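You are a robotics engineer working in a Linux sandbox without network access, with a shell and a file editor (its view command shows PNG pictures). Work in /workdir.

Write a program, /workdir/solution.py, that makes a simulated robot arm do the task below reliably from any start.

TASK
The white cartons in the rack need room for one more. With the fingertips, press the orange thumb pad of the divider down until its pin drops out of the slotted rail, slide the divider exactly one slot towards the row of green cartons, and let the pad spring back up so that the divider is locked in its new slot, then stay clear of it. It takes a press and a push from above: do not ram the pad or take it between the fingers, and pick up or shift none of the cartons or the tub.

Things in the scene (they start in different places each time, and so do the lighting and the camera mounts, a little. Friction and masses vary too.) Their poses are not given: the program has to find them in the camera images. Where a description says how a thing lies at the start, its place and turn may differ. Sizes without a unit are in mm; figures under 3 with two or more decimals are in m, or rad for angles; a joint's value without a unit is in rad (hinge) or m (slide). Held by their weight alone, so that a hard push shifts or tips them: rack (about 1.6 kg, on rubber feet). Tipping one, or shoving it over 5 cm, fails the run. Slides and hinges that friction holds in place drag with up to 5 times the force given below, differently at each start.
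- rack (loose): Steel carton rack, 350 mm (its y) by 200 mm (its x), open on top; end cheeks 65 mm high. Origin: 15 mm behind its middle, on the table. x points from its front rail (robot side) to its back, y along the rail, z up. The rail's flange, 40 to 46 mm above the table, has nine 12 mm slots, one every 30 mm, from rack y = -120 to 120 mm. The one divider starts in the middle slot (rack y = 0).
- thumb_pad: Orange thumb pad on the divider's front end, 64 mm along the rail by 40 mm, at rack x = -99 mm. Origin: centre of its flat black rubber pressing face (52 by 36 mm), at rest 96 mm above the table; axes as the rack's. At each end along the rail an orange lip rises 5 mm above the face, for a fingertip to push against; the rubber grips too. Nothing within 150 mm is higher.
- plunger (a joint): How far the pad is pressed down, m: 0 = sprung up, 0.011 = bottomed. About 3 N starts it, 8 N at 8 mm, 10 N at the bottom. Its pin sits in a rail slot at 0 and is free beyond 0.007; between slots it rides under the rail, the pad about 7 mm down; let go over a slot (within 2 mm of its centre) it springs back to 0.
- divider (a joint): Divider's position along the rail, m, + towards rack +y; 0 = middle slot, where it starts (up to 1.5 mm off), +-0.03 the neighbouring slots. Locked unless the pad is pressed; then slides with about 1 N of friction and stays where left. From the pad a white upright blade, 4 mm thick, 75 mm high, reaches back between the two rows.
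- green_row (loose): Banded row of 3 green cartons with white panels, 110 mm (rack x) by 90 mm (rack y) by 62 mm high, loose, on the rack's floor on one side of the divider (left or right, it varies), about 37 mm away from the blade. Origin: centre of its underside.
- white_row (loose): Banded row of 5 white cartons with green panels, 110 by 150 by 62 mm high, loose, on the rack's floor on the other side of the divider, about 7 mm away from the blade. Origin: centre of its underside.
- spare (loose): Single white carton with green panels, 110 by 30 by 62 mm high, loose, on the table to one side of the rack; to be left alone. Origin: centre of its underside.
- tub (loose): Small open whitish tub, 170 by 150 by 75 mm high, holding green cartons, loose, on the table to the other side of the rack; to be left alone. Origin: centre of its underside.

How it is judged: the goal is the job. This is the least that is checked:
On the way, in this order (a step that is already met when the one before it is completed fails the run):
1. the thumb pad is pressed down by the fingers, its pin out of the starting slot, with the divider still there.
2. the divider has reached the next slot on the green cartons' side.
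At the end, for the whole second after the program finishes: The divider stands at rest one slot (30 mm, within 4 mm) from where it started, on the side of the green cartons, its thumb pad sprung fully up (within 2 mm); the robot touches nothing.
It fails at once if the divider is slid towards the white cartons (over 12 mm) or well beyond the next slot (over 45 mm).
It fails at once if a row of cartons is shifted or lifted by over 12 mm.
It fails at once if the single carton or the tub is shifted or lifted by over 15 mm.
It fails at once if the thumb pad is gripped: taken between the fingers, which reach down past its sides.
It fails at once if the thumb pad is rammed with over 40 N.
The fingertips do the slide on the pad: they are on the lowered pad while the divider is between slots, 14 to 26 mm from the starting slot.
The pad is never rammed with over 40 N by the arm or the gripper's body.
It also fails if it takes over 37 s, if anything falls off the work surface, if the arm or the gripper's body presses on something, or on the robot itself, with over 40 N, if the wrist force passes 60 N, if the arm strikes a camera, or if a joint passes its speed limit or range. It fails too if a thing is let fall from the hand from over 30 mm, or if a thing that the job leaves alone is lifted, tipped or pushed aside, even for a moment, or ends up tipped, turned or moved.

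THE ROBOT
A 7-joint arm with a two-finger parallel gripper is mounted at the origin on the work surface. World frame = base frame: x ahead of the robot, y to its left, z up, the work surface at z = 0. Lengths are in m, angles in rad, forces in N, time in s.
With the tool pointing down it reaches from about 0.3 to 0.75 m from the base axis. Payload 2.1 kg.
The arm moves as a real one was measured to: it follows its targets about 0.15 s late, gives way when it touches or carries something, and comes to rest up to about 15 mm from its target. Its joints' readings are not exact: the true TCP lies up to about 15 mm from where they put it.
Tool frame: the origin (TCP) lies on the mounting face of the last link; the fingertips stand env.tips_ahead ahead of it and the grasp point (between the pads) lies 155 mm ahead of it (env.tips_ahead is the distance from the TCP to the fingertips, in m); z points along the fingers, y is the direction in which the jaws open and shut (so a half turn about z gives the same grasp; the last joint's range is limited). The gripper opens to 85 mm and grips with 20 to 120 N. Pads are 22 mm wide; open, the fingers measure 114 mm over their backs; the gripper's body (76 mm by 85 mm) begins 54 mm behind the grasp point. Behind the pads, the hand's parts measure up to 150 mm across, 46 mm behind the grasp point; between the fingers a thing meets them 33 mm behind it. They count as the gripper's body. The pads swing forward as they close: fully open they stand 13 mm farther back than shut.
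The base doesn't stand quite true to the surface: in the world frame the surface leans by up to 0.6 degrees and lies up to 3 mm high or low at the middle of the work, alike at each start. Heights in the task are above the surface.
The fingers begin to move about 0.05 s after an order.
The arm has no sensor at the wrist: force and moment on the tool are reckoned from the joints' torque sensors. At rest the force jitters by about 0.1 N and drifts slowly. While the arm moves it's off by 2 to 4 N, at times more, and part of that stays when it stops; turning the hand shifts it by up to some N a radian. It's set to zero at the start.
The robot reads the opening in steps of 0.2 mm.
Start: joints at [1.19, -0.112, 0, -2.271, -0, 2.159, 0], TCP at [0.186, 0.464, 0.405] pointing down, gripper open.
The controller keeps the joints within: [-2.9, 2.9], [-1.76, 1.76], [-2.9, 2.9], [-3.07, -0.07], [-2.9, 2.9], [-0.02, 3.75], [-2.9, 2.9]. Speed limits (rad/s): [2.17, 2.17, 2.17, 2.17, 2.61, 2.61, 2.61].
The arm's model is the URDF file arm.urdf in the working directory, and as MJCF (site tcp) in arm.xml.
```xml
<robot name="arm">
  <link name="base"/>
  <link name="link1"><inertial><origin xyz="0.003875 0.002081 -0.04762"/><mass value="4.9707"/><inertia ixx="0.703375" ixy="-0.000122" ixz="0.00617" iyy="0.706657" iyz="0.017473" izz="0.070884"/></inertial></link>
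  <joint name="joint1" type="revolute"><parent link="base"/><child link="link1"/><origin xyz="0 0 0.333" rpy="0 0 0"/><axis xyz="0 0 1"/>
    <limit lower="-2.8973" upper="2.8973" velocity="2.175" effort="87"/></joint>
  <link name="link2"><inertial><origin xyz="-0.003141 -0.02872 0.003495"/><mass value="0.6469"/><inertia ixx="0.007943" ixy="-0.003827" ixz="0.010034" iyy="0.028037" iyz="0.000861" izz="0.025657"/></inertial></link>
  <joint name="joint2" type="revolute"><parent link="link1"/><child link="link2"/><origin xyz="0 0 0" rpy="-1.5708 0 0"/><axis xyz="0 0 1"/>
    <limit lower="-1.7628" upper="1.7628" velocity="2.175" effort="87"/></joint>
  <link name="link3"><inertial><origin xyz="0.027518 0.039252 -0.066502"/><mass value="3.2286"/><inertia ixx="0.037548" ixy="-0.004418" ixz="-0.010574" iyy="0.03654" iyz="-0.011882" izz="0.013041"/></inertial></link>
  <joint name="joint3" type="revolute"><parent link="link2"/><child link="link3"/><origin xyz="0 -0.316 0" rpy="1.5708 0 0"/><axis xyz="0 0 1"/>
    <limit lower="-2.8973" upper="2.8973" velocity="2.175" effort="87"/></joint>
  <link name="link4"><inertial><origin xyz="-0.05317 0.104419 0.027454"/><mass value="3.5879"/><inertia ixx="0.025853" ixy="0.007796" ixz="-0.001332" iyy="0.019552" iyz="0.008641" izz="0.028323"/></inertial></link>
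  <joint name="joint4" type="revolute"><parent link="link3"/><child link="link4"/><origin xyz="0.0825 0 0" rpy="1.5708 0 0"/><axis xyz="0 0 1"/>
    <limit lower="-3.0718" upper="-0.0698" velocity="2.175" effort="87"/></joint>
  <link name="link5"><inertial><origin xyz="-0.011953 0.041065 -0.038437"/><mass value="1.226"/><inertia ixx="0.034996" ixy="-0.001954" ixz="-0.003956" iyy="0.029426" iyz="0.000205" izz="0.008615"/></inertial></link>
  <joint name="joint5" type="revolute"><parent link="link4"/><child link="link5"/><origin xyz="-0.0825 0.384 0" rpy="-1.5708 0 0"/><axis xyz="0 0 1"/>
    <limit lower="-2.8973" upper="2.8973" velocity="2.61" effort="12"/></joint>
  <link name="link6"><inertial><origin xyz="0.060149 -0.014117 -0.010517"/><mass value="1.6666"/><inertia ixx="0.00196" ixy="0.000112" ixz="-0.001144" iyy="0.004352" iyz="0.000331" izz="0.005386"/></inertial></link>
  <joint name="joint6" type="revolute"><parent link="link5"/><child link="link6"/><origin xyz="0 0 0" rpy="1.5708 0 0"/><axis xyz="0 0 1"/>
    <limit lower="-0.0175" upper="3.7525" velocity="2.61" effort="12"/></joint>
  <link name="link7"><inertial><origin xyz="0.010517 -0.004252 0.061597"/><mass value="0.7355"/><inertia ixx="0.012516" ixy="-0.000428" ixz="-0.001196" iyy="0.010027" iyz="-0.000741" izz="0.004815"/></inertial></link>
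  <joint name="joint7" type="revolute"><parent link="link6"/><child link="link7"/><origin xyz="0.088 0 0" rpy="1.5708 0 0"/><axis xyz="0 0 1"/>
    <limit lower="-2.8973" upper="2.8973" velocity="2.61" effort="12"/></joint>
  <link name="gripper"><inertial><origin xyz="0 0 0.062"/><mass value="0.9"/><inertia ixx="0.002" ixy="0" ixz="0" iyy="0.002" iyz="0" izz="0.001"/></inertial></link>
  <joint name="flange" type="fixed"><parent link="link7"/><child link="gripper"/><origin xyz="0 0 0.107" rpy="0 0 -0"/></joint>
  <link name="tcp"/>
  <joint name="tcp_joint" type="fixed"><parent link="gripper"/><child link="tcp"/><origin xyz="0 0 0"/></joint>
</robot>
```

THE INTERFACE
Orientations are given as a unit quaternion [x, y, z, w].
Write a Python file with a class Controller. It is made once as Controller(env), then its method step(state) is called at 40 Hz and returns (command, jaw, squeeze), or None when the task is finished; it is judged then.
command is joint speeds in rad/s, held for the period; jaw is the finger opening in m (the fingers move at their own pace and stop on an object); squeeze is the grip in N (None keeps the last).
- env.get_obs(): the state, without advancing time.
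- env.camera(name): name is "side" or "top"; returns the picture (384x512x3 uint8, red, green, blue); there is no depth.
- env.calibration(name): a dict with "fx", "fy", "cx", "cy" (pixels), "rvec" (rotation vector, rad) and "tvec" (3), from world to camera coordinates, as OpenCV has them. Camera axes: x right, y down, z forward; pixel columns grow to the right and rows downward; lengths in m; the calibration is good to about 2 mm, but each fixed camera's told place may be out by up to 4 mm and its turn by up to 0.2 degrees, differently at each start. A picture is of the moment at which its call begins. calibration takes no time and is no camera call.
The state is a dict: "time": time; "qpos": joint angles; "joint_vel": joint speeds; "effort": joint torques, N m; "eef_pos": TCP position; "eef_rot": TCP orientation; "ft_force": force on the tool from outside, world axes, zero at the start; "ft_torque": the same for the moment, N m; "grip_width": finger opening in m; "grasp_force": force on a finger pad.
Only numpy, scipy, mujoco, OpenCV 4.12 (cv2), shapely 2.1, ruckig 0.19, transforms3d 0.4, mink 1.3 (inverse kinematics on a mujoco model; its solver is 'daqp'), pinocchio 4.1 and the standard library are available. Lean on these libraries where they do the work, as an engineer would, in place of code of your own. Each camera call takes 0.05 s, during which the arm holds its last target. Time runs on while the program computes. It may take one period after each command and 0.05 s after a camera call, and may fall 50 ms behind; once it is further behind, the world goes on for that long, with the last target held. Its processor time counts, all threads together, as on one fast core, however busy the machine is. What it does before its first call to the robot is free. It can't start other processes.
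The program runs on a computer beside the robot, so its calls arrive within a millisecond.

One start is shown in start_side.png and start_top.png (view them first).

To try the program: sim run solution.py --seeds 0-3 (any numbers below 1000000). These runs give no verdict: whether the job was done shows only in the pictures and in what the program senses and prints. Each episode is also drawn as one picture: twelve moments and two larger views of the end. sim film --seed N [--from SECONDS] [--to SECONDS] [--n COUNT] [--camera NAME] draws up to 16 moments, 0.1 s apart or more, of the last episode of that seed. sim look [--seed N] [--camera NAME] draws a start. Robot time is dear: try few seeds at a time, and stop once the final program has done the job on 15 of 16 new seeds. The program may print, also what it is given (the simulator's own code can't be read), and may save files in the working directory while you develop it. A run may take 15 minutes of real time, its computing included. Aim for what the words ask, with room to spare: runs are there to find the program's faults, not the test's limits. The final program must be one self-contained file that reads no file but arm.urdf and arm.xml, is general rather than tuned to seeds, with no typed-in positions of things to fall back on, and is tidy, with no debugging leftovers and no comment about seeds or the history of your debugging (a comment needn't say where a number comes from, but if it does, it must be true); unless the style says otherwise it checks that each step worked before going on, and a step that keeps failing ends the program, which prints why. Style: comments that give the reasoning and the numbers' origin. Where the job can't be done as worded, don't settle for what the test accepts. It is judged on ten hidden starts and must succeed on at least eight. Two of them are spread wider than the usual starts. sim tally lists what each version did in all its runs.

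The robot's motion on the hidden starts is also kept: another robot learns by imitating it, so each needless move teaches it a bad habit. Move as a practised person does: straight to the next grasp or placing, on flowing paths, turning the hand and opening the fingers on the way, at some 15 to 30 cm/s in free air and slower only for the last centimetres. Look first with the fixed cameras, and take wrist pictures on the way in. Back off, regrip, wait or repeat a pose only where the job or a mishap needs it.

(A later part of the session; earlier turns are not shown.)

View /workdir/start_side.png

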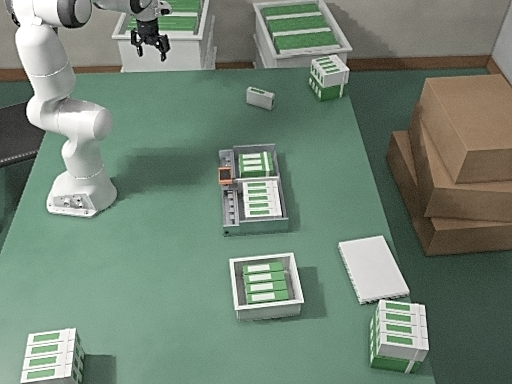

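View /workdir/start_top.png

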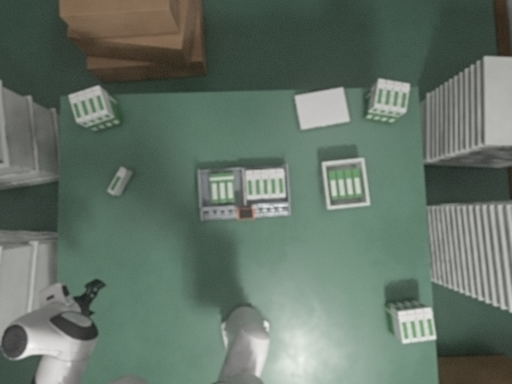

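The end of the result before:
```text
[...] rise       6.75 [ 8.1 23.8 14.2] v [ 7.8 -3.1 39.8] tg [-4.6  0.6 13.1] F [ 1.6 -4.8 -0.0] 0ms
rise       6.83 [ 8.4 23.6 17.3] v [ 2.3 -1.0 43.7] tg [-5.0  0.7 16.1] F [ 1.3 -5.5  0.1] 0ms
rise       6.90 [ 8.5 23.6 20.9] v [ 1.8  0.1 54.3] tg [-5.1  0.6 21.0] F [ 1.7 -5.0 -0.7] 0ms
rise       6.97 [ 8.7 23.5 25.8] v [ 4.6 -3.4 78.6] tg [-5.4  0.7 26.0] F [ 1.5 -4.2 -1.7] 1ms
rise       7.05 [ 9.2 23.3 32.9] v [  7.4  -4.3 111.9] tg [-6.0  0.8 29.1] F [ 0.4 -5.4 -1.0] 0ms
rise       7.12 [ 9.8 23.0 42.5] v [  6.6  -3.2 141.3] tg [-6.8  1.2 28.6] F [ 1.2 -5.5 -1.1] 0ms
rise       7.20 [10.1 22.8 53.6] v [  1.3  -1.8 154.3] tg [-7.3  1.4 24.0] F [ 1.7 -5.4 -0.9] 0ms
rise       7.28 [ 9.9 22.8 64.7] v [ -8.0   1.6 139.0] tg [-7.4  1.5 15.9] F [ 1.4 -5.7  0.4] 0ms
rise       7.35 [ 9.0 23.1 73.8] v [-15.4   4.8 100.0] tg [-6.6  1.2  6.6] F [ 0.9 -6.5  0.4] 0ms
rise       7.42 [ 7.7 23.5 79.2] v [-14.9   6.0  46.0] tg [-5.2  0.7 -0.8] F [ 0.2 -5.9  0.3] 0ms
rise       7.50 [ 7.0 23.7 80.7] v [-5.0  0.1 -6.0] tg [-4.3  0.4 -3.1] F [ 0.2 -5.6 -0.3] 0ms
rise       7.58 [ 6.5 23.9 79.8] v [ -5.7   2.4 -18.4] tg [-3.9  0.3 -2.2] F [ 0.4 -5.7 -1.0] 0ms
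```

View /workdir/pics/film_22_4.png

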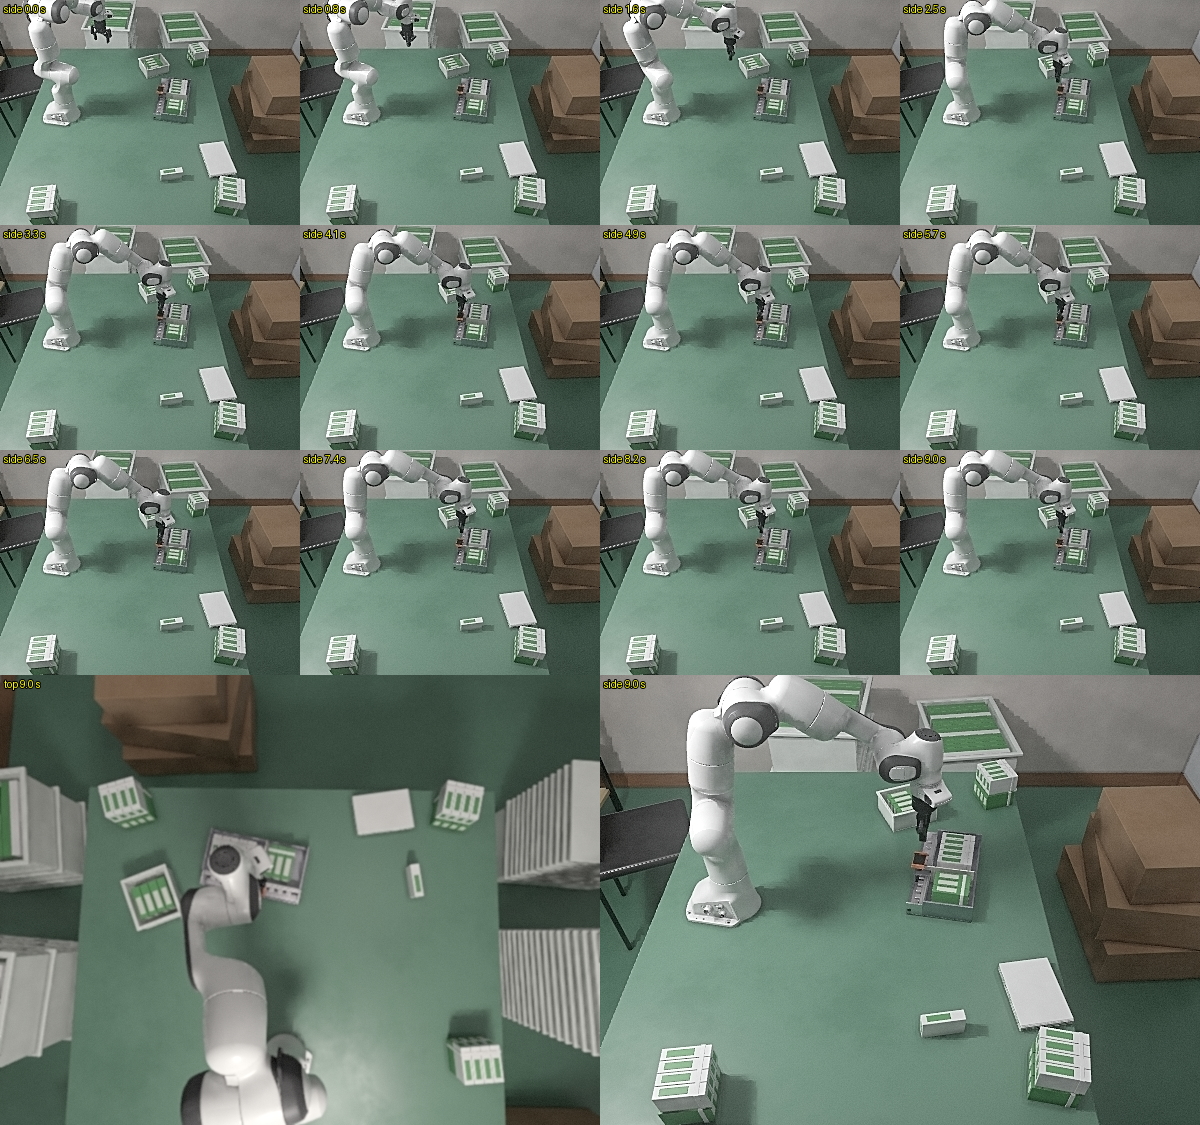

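```bash
cd /workdir; cat > dev/ident.py <<'E'
import pickle,glob,numpy as np,mujoco
np.set_printoptions(precision=3,suppress=True,linewidth=200)
m=mujoco.MjModel.from_xml_path('arm.xml'); m.opt.gravity[:]=0; d=mujoco.MjData(m)
E=[]
for f in glob.glob('data/[er]_*.pkl'):
    L=pickle.load(open(f,'rb'))['log']; t=np.array([l[1]['time'] for l in L]); q=np.array([l[1]['qpos'] for l in L]); v=np.array([l[1]['joint_vel'] for l in L])
    if 'e_' in f: qt=np.array([l[2] for l in L]); qt=np.vstack([qt[:1],qt[:-1]])
    else: qt=q[0]+np.vstack([np.zeros(7),np.cumsum([l[5] for l in L[:-1]],0)*.025])
    F=np.array([l[1]['ft_force'] for l in L]); z=np.array([l[1]['eef_pos'][2] for l in L])
    for k in range(2,len(L)-1):
        if abs(t[k+1]-t[k-2]-.075)>1e-4 or z[k]<.1734+.103: continue
        d.qpos[:]=q[k]; d.qvel[:]=v[k]; d.qacc[:]=(v[k+1]-v[k-1])/.05; mujoco.mj_inverse(m,d)
        E.append((qt[k]-q[k],v[k],d.qfrc_inverse.copy(),(qt[k]-qt[k-1])/.025))
E=np.array(E)
for j in range(7):
    e,v,tau,u=E[:,:,j].T; s=abs(v)>.02
    if s.sum()<20: print(j,'few'); continue
    A=np.c_[v,tau,np.sign(v),np.ones(len(v)),u][s]; x=np.linalg.lstsq(A,e[s],rcond=None)[0]
    x2=np.linalg.lstsq(A[:,:4],e[s],rcond=None)[0]
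    print(j+1,s.sum(),(v[s]>0).mean().round(2),'tau,1/Kp,fric,bias,delay',x*[1,1e3,1e3,1e3,1],'rms',(np.std(A@x-e[s])*1e3).round(2),x2*[1,1e3,1e3,1e3])
E
python3 dev/ident.py
```

```text
1 536 0.0 tau,1/Kp,fric,bias,delay [ 0.075  4.152  6.25  -6.25   0.068] rms 6.05 [ 0.135  4.978  9.738 -9.738]
2 895 0.59 tau,1/Kp,fric,bias,delay [ 0.12   5.514  7.509 -3.337  0.09 ] rms 7.06 [ 0.201 11.923  8.452 -0.989]
3 134 0.2 tau,1/Kp,fric,bias,delay [ -0.264   0.15   12.386  14.313 681.015] rms 3.78 [-0.024  1.046  5.918 14.624]
4 572 0.57 tau,1/Kp,fric,bias,delay [ 0.113  0.236  9.982 -1.605  0.105] rms 6.19 [ 0.214 10.348 10.011 -0.276]
4 few
6 632 0.73 tau,1/Kp,fric,bias,delay [  0.024 -43.322  31.729 -11.664   0.098] rms 9.47 [   0.079 -123.928   36.724  -11.882]
7 346 0.83 tau,1/Kp,fric,bias,delay [  0.091 -18.984  21.04   15.507   0.108] rms 9.84 [ 0.172 68.101 23.206 15.904]
```

```bash
cd /workdir; cat > dev/ident2.py <<'E'
import pickle,glob,numpy as np,mujoco
from scipy.optimize import least_squares
np.set_printoptions(precision=3,suppress=True,linewidth=200)
H=.005
def model(P):
    kp,tau,fr,bias,arm=P[:35].reshape(5,7)
    m=mujoco.MjModel.from_xml_path('arm.xml'); m.opt.gravity[:]=0; m.opt.timestep=H; m.opt.integrator=3
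    m.jnt_stiffness[:]=kp; m.dof_damping[:]=kp*tau; m.dof_frictionloss[:]=kp*fr; m.dof_armature[:]+=arm
    m.dof_solimp[:,:2]=.999; m.dof_solref[:,0]=.01
    return m,bias,P[35]
def episodes():
  EP=[]
  for f in sorted(glob.glob('data/[er]_*.pkl')):
    L=pickle.load(open(f,'rb'))['log']; t=np.array([l[1]['time'] for l in L]); q=np.array([l[1]['qpos'] for l in L])
    if 'e_' in f: qt=np.array([l[2] for l in L]); qt=np.vstack([qt[:1],qt[:-1]])
    else: qt=q[0]+np.vstack([np.zeros(7),np.cumsum([l[5] for l in L[:-1]],0)*.025])
    z=np.array([l[1]['eef_pos'][2] for l in L]); free=z>.1734+.103
    T=np.c_[t[1:]-.025,t[1:]].ravel()+np.tile([1e-6,0],len(t)-1); Q=np.stack([qt[:-1],qt[1:]],1).reshape(-1,7)
    n=np.argmin(free); tt=np.arange(t[1]-.025,t[n-1]+1e-6,H)
    EP.append((np.column_stack([np.interp(tt,T,x) for x in Q.T]),np.round((t[1:n]-tt[0])/H).astype(int),q[1:n],q[0]))
  return EP
def res(P):
    m,bias,tf=model(P); out=[]
    for U,idx,q,q0 in EP:
        d=mujoco.MjData(m); d.qpos[:]=q0; f=q0.copy(); R=[]; a=1-np.exp(-H/tf)
        for u in U:
            R.append(d.qpos.copy()); f+=a*(u-f); m.qpos_spring[:]=f+bias; mujoco.mj_step(m,d)
        out.append((np.array(R)[idx]-q)*[1,1,.5,1,0,.4,.2])
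    return np.vstack(out)
if __name__=='__main__':
    EP=episodes()
    P0=np.r_[[200,200,150,150,50,30,20],[.1]*7,[.014,.012,.014,.01,.02,.035,.022],[0]*7,[.1]*7,.04]
    sc=np.r_[P0[:7],[.1]*7,[.02]*14,[.3]*7,.04]
    lo=np.r_[[2]*7,[.005]*7,[0]*7,[-.05]*7,[0]*7,.002]
    r=least_squares(lambda x:np.r_[res(P0+x*sc).ravel(),.01*x],np.zeros(36),bounds=((lo-P0)/sc,np.inf),diff_step=None,max_nfev=25,jac=lambda x:(lambda f:np.column_stack([(f(x+.01*e)-f0)/.01 for f0 in[f(x)] for e in np.eye(36)]))(lambda x:np.r_[res(P0+x*sc).ravel(),.01*x]))
    P=P0+r.x*sc; print(P[:35].reshape(5,7),P[35]); print(res(P).std(0)*1e3); np.save('data/P.npy',P)
E
time python3 dev/ident2.py
```

```text
[[316.317 176.068 424.385 110.359  50.      6.443  25.084]
 [  0.045   0.102   0.342   0.101   0.1     0.043   0.161]
 [  0.01    0.015   0.003   0.015   0.02    0.027   0.012]
 [  0.005   0.007  -0.016  -0.002   0.      0.006  -0.018]
 [  0.548   0.704   0.1     0.713   0.1     0.089   0.   ]] 0.0952467377808429
[3.519 3.932 2.008 4.35  0.    3.415 1.83 ]

real	0m34.521s
user	0m40.734s
sys	0m0.288s
```

```bash
cd /workdir; cat > dev/mini.py <<'E'
"""Offline stand-in: fitted arm + simple pad, no cameras."""
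import sys,numpy as np,mujoco,importlib.util
from scipy.spatial.transform import Rotation as Rot
np.set_printoptions(precision=1,suppress=True,linewidth=200,floatmode='fixed')
def run(path,pad,yaw,side,drag,show=0,t0=0,kw={},tf=1.,fs=1.):
    sp=importlib.util.spec_from_file_location('s',path); S=importlib.util.module_from_spec(sp); sp.loader.exec_module(S)
    for k,v in kw.items(): setattr(S,k,v)
    P=np.load('data/P.npy'); kp,tau,fr,bias,arm=P[:35].reshape(5,7); H=.0025
    x=open('arm.xml').read().replace('<site name="tcp" pos="0 0 0"/>','<site name="tcp"/><geom type="sphere" size=".005" pos="0 0 .1684" friction="1.2"/>')
    x=x.replace('</worldbody>',f'<body name="pad" pos="{pad[0]} {pad[1]} .0995" euler="0 0 {yaw}"><joint type="slide" axis="0 1 0" frictionloss="{drag}" armature=".1"/><joint type="slide" axis="0 0 -1" range="0 .011" stiffness="630" springref="-.0048" damping="10" armature=".1"/><geom type="box" size=".02 .032 .005" pos="0 0 -.005" friction="1.2" mass=".1"/></body></worldbody>')
    m=mujoco.MjModel.from_xml_string(x); m.opt.gravity[:]=0; m.opt.timestep=H; m.opt.integrator=3; m.opt.cone=1; m.opt.impratio=100
    m.jnt_stiffness[:7]=kp; m.dof_damping[:7]=kp*tau; m.dof_frictionloss[:7]=kp*fr*fs; m.dof_armature[:7]+=arm
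    m.dof_solimp[:,:2]=.999; m.dof_solref[:,0]=.01; m.jnt_solref[:,0]=.006; m.geom_solref[:,0]=.006; m.jnt_solimp[:,:2]=.99
    d=mujoco.MjData(m); q0=np.array([1.19,-.112,0,-2.271,0,2.159,0]); d.qpos[:7]=q0; mujoco.mj_forward(m,d)
    st=dict(u=q0.copy(),f=q0.copy()); rng=np.random.default_rng(0)
    def adv(v,T):
        for _ in range(round(T/H)):
            st['u']+=v*H; st['f']+=(1-np.exp(-H/(P[35]*tf)))*(st['u']-st['f']); m.qpos_spring[:7]=st['f']+bias
            over=abs((d.qpos[7]+.015)%.03-.015)<.002; m.jnt_range[8,0]=0 if over or d.qpos[8]<.0065 else .007
            mujoco.mj_step(m,d)
    class Env:
        tips_ahead=.1734
        def get_obs(s):
            mujoco.mj_forward(m,d); mujoco.mj_rnePostConstraint(m,d)
            return dict(time=d.time,qpos=d.qpos[:7].copy(),joint_vel=d.qvel[:7]+rng.normal(0,.0006,7),eef_pos=d.site_xpos[0].copy(),eef_rot=Rot.from_matrix(d.site_xmat[0].reshape(3,3)).as_quat(),ft_force=d.cfrc_ext[8,3:]+rng.normal(0,.35,3),grip_width=0.)
    class C(S.Controller):
        def survey(s): s.pad=np.r_[pad,.096]; s.rack_yaw=yaw; s.along=side*S.yaw_matrix(yaw)[:,1]
        def sight_hand(s): adv(0,.05); return np.zeros(3)
        def measure_travel(s,sunk): return side*d.qpos[7]
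    e=Env(); c=C(e); L=[]
    while 1:
        o=e.get_obs(); r=c.step(o); g=c.job.gi_yieldfrom; ph=g.gi_code.co_name if g else '-'
        R=np.column_stack([S.yaw_matrix(yaw)[:,0],c.along,S.UP])
        L.append((ph,d.time,(c.arm.tip-c.pad)@R*1e3,c.arm.velocity@R*1e3,(c.arm.target-c.arm.tip)@R*1e3,o['ft_force']@R,d.qpos[7:]*[side*1e3,1e3]))
        if show and len(L)%show==0 and d.time>t0: print(ph.ljust(10),'%.2f'%d.time,*L[-1][2:])
        if r is None: return L
        adv(r[0],.025)
if __name__=='__main__': run('solution.py',(.494,.008),.035,-1,4,3,2.4)
E
python3 dev/mini.py
```

```text
approach   2.42 [-19.5 -34.2  70.0] [105.8 132.7 -77.2] [ 26.1  21.7 -22.2] [-0.1  0.4 -0.3] [-0.0 -0.0]
approach   2.50 [-11.8 -24.4  63.8] [ 99.0 128.9 -89.6] [ 21.3  17.6 -26.5] [ 0.5  0.2 -0.1] [-0.0 -0.0]
approach   2.57 [ -4.7 -15.2  56.4] [  89.8  115.3 -107.0] [ 15.1  11.3 -28.7] [-0.0 -0.4 -0.5] [-0.0 -0.0]
approach   2.65 [ 1.5 -7.7 47.8] [  73.9   83.0 -122.6] [  8.1   4.7 -27.5] [-0.3 -0.2 -1.1] [-0.0 -0.0]
approach   2.72 [ 6.1 -3.1 38.3] [  50.3   41.6 -128.1] [  1.6  -0.2 -23.1] [0.4 0.1 0.4] [-0.0 -0.0]
approach   2.80 [ 9.4 -1.5 29.4] [  36.3    4.0 -107.1] [ -4.1  -2.3 -17.4] [0.2 0.0 0.2] [-0.0 -0.0]
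touch_down 2.87 [11.5 -1.4 22.7] [ 19.1   1.5 -74.1] [ -9.0  -2.7 -13.0] [-0.2 -0.3  0.2] [-0.0 -0.0]
touch_down 2.95 [12.0 -1.4 18.3] [ -6.6  -0.5 -45.6] [-12.4  -2.8 -10.6] [ 0.4 -0.4  0.2] [-0.0 -0.0]
touch_down 3.02 [10.6 -1.4 15.7] [-28.9  -0.3 -28.3] [-13.7  -2.7 -10.2] [ 0.5  0.1 -0.4] [-0.0 -0.0]
touch_down 3.10 [ 8.0 -1.4 13.3] [-41.6  -0.5 -36.3] [-13.2  -2.5 -10.2] [-0.2  0.1 -0.5] [-0.0 -0.0]
touch_down 3.17 [ 4.5 -1.5 10.4] [-50.4   0.4 -42.0] [-11.1  -2.2  -9.7] [ 0.2 -0.1 -0.3] [-0.0 -0.0]
touch_down 3.25 [ 0.6 -1.5  7.2] [-53.8  -1.3 -44.1] [-7.6 -1.8 -8.8] [ 0.6 -0.6 -0.0] [-0.0 -0.0]
touch_down 3.32 [-3.3 -1.6  4.0] [-50.0  -1.4 -39.9] [-3.3 -1.5 -7.9] [-0.0  0.6 -0.2] [-0.0 -0.0]
press      3.40 [-4.3 -1.6  2.4] [  0.4   0.2 -11.3] [-1.9 -1.3 -9.1] [-1.0 -0.2  3.9] [0.0 1.1]
press      3.47 [-4.3 -1.6  1.9] [ 0.6  0.1 -1.6] [ -1.9  -1.3 -11.6] [-0.9 -0.2  4.3] [0.0 1.5]
press      3.55 [-4.3 -1.6  1.9] [0.5 0.3 0.4] [ -1.9  -1.3 -14.6] [-1.5 -0.6  4.2] [0.0 1.6]
press      3.62 [-4.3 -1.6  1.8] [-0.3  0.1 -4.2] [ -1.9  -1.3 -17.5] [-1.4 -1.7  3.3] [0.0 1.6]
press      3.70 [-4.3 -1.6  1.1] [ -0.1   0.1 -15.0] [ -1.9  -1.4 -19.7] [-2.1 -2.9  4.5] [0.0 2.3]
press      3.77 [-4.3 -1.6 -0.4] [ -0.2   0.2 -25.1] [ -1.9  -1.4 -20.8] [-2.1 -3.5  5.9] [0.0 3.9]
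press      3.85 [-4.3 -1.5 -2.6] [ -0.4  -0.3 -30.1] [ -1.9  -1.4 -20.9] [-2.3 -3.7  6.9] [0.0 6.0]
press      3.92 [-4.3 -1.5 -4.8] [  0.8  -0.2 -27.8] [ -1.9  -1.4 -20.4] [-2.7 -3.1  8.8] [0.0 8.2]
press      4.00 [-4.3 -1.5 -6.7] [ -0.0  -0.5 -23.4] [ -1.9  -1.4 -20.0] [-3.8 -3.8  9.5] [ 0.0 10.1]
slide      4.07 [-4.3 -1.5 -7.8] [ 0.3 -0.8  0.5] [ -1.9  -1.0 -17.4] [-9.3 -0.8 23.8] [ 0.0 11.0]
slide      4.15 [-4.3 -1.5 -7.8] [0.4 0.6 0.5] [ -1.9   1.7 -14.5] [-9.3 -0.3 23.5] [ 0.0 11.0]
slide      4.22 [-4.3 -1.5 -7.8] [-0.2  0.4  0.6] [ -1.9   6.7 -12.0] [-8.9 -2.4 21.9] [ 0.0 11.0]
slide      4.30 [-4.3 -1.4 -7.8] [0.3 7.0 0.6] [ -1.9  11.8 -10.2] [-7.5 -4.3 19.7] [ 0.2 11.0]
slide      4.37 [-4.3  0.2 -7.7] [ 0.3 38.2  0.6] [-1.9 14.0 -9.1] [-5.6 -4.4 16.7] [ 1.8 11.0]
slide      4.45 [-4.3  4.3 -7.7] [-0.2 67.4  0.5] [-1.9 11.8 -8.8] [-4.7 -3.8 14.1] [ 5.9 11.0]
slide      4.53 [-4.3  9.6 -7.7] [ 0.0 67.6  0.9] [-2.0  7.7 -9.6] [-3.5 -3.8  9.6] [11.2 11.0]
slide      4.60 [-4.3 13.9 -7.6] [-0.2 44.3  0.5] [ -2.0   5.6 -10.9] [-2.8 -4.4  9.9] [15.4 11.0]
slide      4.68 [-4.3 16.1 -7.6] [-0.2 19.7  0.4] [ -2.0   7.2 -12.2] [-2.7 -4.0  9.6] [17.7 10.9]
slide      4.75 [-4.3 17.3 -7.5] [-0.1 16.7  0.4] [ -2.0  10.4 -13.4] [-3.2 -4.5 10.2] [18.9 10.9]
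slide      4.83 [-4.3 19.2 -7.5] [ 0.4 34.6  1.0] [ -2.0  12.2 -14.6] [-3.3 -4.1 10.4] [20.7 10.9]
slide      4.90 [-4.3 22.6 -7.4] [ 0.1 53.9  0.8] [ -2.0   9.7 -16.0] [-3.2 -3.4 10.1] [24.1 10.8]
slide      4.98 [-4.3 26.8 -7.4] [ 0.0 52.9  1.3] [ -2.0   3.8 -17.4] [-3.1 -4.6  9.5] [28.3 10.7]
slide      5.05 [-4.3 29.7 -7.4] [ 0.2 22.9 -2.1] [ -2.0  -1.5 -18.7] [-3.6 -4.0  9.6] [31.3 10.7]
slide      5.13 [-4.3 30.2 -7.7] [-0.2  0.4 -2.9] [ -2.0  -3.1 -18.8] [-5.6 -1.5 16.4] [31.7 11.0]
slide      5.20 [-4.3 30.2 -7.7] [-0.3  0.0  0.1] [ -2.0  -4.1 -18.3] [-5.2 -1.0 15.6] [31.7 11.0]
slide      5.28 [-4.3 30.2 -7.7] [0.3 0.1 0.1] [ -2.0  -5.1 -18.0] [-5.4 -1.0 14.9] [31.7 11.0]
slide      5.35 [-4.3 30.2 -7.7] [-0.1 -0.4  0.1] [ -2.0  -6.1 -17.6] [-5.2 -1.4 15.3] [31.7 11.0]
slide      5.43 [-4.3 30.2 -7.7] [1.0 0.3 0.7] [ -2.0  -7.1 -17.3] [-5.0 -0.4 15.3] [31.7 11.0]
slide      5.50 [-4.3 30.2 -7.7] [-0.2  0.4 -0.5] [ -2.0  -8.0 -17.0] [-5.3 -0.5 15.0] [31.7 11.0]
slide      5.58 [-4.3 30.2 -7.7] [0.1 0.5 0.4] [ -2.0  -9.0 -16.8] [-5.4 -0.0 14.8] [31.7 11.0]
slide      5.65 [-4.3 30.2 -7.7] [ 0.0 -0.4  0.3] [ -2.0 -10.0 -16.5] [-4.8  0.1 15.6] [31.7 11.0]
slide      5.73 [-4.2 30.2 -7.7] [-0.6 -0.2 -0.4] [ -2.0 -11.0 -16.3] [-4.8 -0.1 15.0] [31.7 11.0]
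slide      5.80 [-4.2 30.2 -7.7] [ 0.5 -0.2  0.5] [ -2.0 -12.0 -16.1] [-4.7 -0.1 14.2] [31.7 11.0]
slide      5.88 [-4.2 30.2 -7.7] [-0.6  0.4 -0.8] [ -2.0 -13.0 -15.9] [-5.0  1.4 14.6] [31.7 11.0]
slide      5.95 [-4.2 30.2 -7.7] [-0.8  0.3 -0.4] [ -2.0 -13.9 -15.7] [-5.6  2.0 14.4] [31.7 11.0]
slide      6.03 [-4.2 30.2 -7.7] [ 0.1 -0.4  0.2] [ -2.0 -14.9 -15.6] [-5.5  2.8 14.6] [31.7 11.0]
slide      6.10 [-4.2 30.2 -7.7] [ 0.2 -0.5  0.0] [ -2.0 -15.8 -15.5] [-5.4  4.1 14.2] [31.7 11.0]
slide      6.18 [-4.2 30.1 -7.7] [ 0.0 -2.3 -0.1] [ -2.0 -16.6 -15.4] [-6.9  4.0 14.4] [31.7 11.0]
slide      6.25 [-4.2 29.8 -7.7] [-0.4 -7.4 -0.1] [ -2.0 -16.7 -15.3] [-6.6  3.9 14.9] [31.3 11.0]
slide      6.33 [-4.2 29.1 -7.7] [-0.1 -9.1 -0.3] [ -2.0 -16.0 -14.8] [-7.6  4.2 16.4] [30.6 11.0]
slide      6.40 [-4.2 28.5 -7.7] [ 0.0 -7.0  0.2] [ -2.0 -14.9 -14.0] [-8.1  4.2 16.5] [30.0 11.0]
release    6.48 [-4.2 28.2 -7.7] [ 0.2 -0.8  0.1] [ -2.1 -14.5 -13.2] [-6.1  3.0 16.9] [29.7 11.0]
release    6.55 [-4.2 28.2 -7.7] [-0.4 -0.6 -0.4] [ -2.1 -14.5  -9.7] [-6.2  3.8 17.5] [29.7 11.0]
release    6.63 [-4.2 28.2 -7.7] [-0.4 -0.2 -0.2] [ -2.1 -14.5  -5.0] [-6.7  3.4 16.4] [29.7 11.0]
release    6.70 [-4.2 28.2 -7.7] [-0.2 -0.5  0.8] [ -2.1 -14.5  -0.4] [-5.4  2.7 12.7] [29.7 11.0]
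release    6.78 [-4.2 28.2 -7.6] [ 0.1 -0.8  1.3] [ -2.1 -14.5   4.2] [-4.7  3.5  9.9] [29.7 11.0]
release    6.85 [-4.2 28.1 -7.1] [-0.3  0.9 13.0] [ -2.1 -14.5   8.0] [-4.0  3.1  9.3] [29.7 10.5]
release    6.93 [-4.2 28.1 -5.5] [-0.0 -0.3 29.4] [ -2.1 -14.5   9.6] [-3.3  3.3  8.2] [29.7  8.9]
release    7.00 [-4.2 28.1 -2.9] [ 0.5  0.1 39.5] [ -2.1 -14.5   9.5] [-2.9  3.3  6.6] [29.7  6.3]
release    7.08 [-4.2 28.1  0.1] [ 0.2  0.6 38.4] [ -2.1 -14.5   8.9] [-2.7  3.6  5.2] [29.7  3.3]
release    7.15 [-4.2 28.1  2.7] [-0.4  0.1 30.6] [ -2.1 -14.5   9.0] [-1.6  2.9  3.2] [29.7  0.7]
release    7.23 [-3.9 27.6  4.5] [  9.2 -15.1  17.5] [ -2.4 -14.0  10.6] [-0.4  0.6 -0.4] [29.7 -0.0]
release    7.30 [-3.3 26.1  5.5] [  7.0 -21.5  11.5] [ -3.0 -12.4  13.5] [0.3 0.7 0.0] [29.7 -0.0]
release    7.38 [-2.7 24.8  6.6] [  7.8 -11.3  17.9] [ -3.5 -11.2  16.3] [0.1 0.1 0.2] [29.7 -0.0]
rise       7.45 [-2.2 24.5  8.3] [ 4.7  0.1 28.6] [ -4.0 -10.9  17.1] [ 0.1 -0.2 -0.5] [29.7 -0.0]
rise       7.53 [-2.1 24.5 10.8] [-1.4  0.0 36.8] [ -4.1 -10.9  17.2] [ 0.2 -0.5  0.2] [29.7 -0.0]
rise       7.60 [-2.4 24.4 13.7] [-7.8 -1.4 39.8] [ -3.7 -10.9  18.6] [-0.3 -0.9 -0.4] [29.7 -0.0]
rise       7.68 [-3.1 24.3 16.7] [-13.7  -1.4  39.4] [ -2.7 -10.8  22.4] [ 0.3  0.3 -0.0] [29.7 -0.0]
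rise       7.75 [-4.4 24.2 19.8] [-20.3  -1.9  41.4] [ -0.9 -10.7  28.6] [-0.4  0.1  0.1] [29.7 -0.0]
rise       7.83 [-6.4 24.1 23.1] [-31.1  -2.5  48.0] [  2.0 -10.5  36.0] [0.3 0.1 0.2] [29.7 -0.0]
rise       7.90 [-9.1 23.8 27.2] [-41.6  -3.7  61.1] [  6.3 -10.2  43.5] [ 0.2  0.2 -0.3] [29.7 -0.0]
rise       7.98 [-12.3  23.5  32.6] [-42.9  -3.2  84.4] [11.7 -9.8 49.2] [-0.3  0.0 -0.1] [29.7 -0.0]
rise       8.05 [-15.4  23.3  39.9] [-36.6  -3.5 110.2] [17.6 -9.4 51.2] [-0.0 -0.2  0.1] [29.7 -0.0]
rise       8.13 [-17.6  23.1  49.0] [-21.7  -2.3 129.9] [23.3 -8.9 48.5] [-0.1 -0.3  0.3] [29.7 -0.0]
rise       8.20 [-18.3  23.0  59.1] [  2.9  -0.7 137.3] [27.8 -8.6 41.6] [ 0.7 -0.2 -0.4] [29.7 -0.0]
rise       8.28 [-16.8  23.1  69.3] [ 36.6   1.9 130.7] [29.9 -8.4 32.2] [-0.1 -0.2 -0.6] [29.7 -0.0]
rise       8.35 [-12.7  23.3  78.3] [ 74.8   5.2 108.7] [26.8 -8.6 23.1] [-0.1  0.1  0.2] [29.7 -0.0]
rise       8.43 [-6.0 23.8 85.7] [100.7   6.9  91.4] [20.2 -9.0 15.7] [ 0.2  0.0 -0.1] [29.7 -0.0]
Done: the divider is locked one slot towards the green cartons.
```

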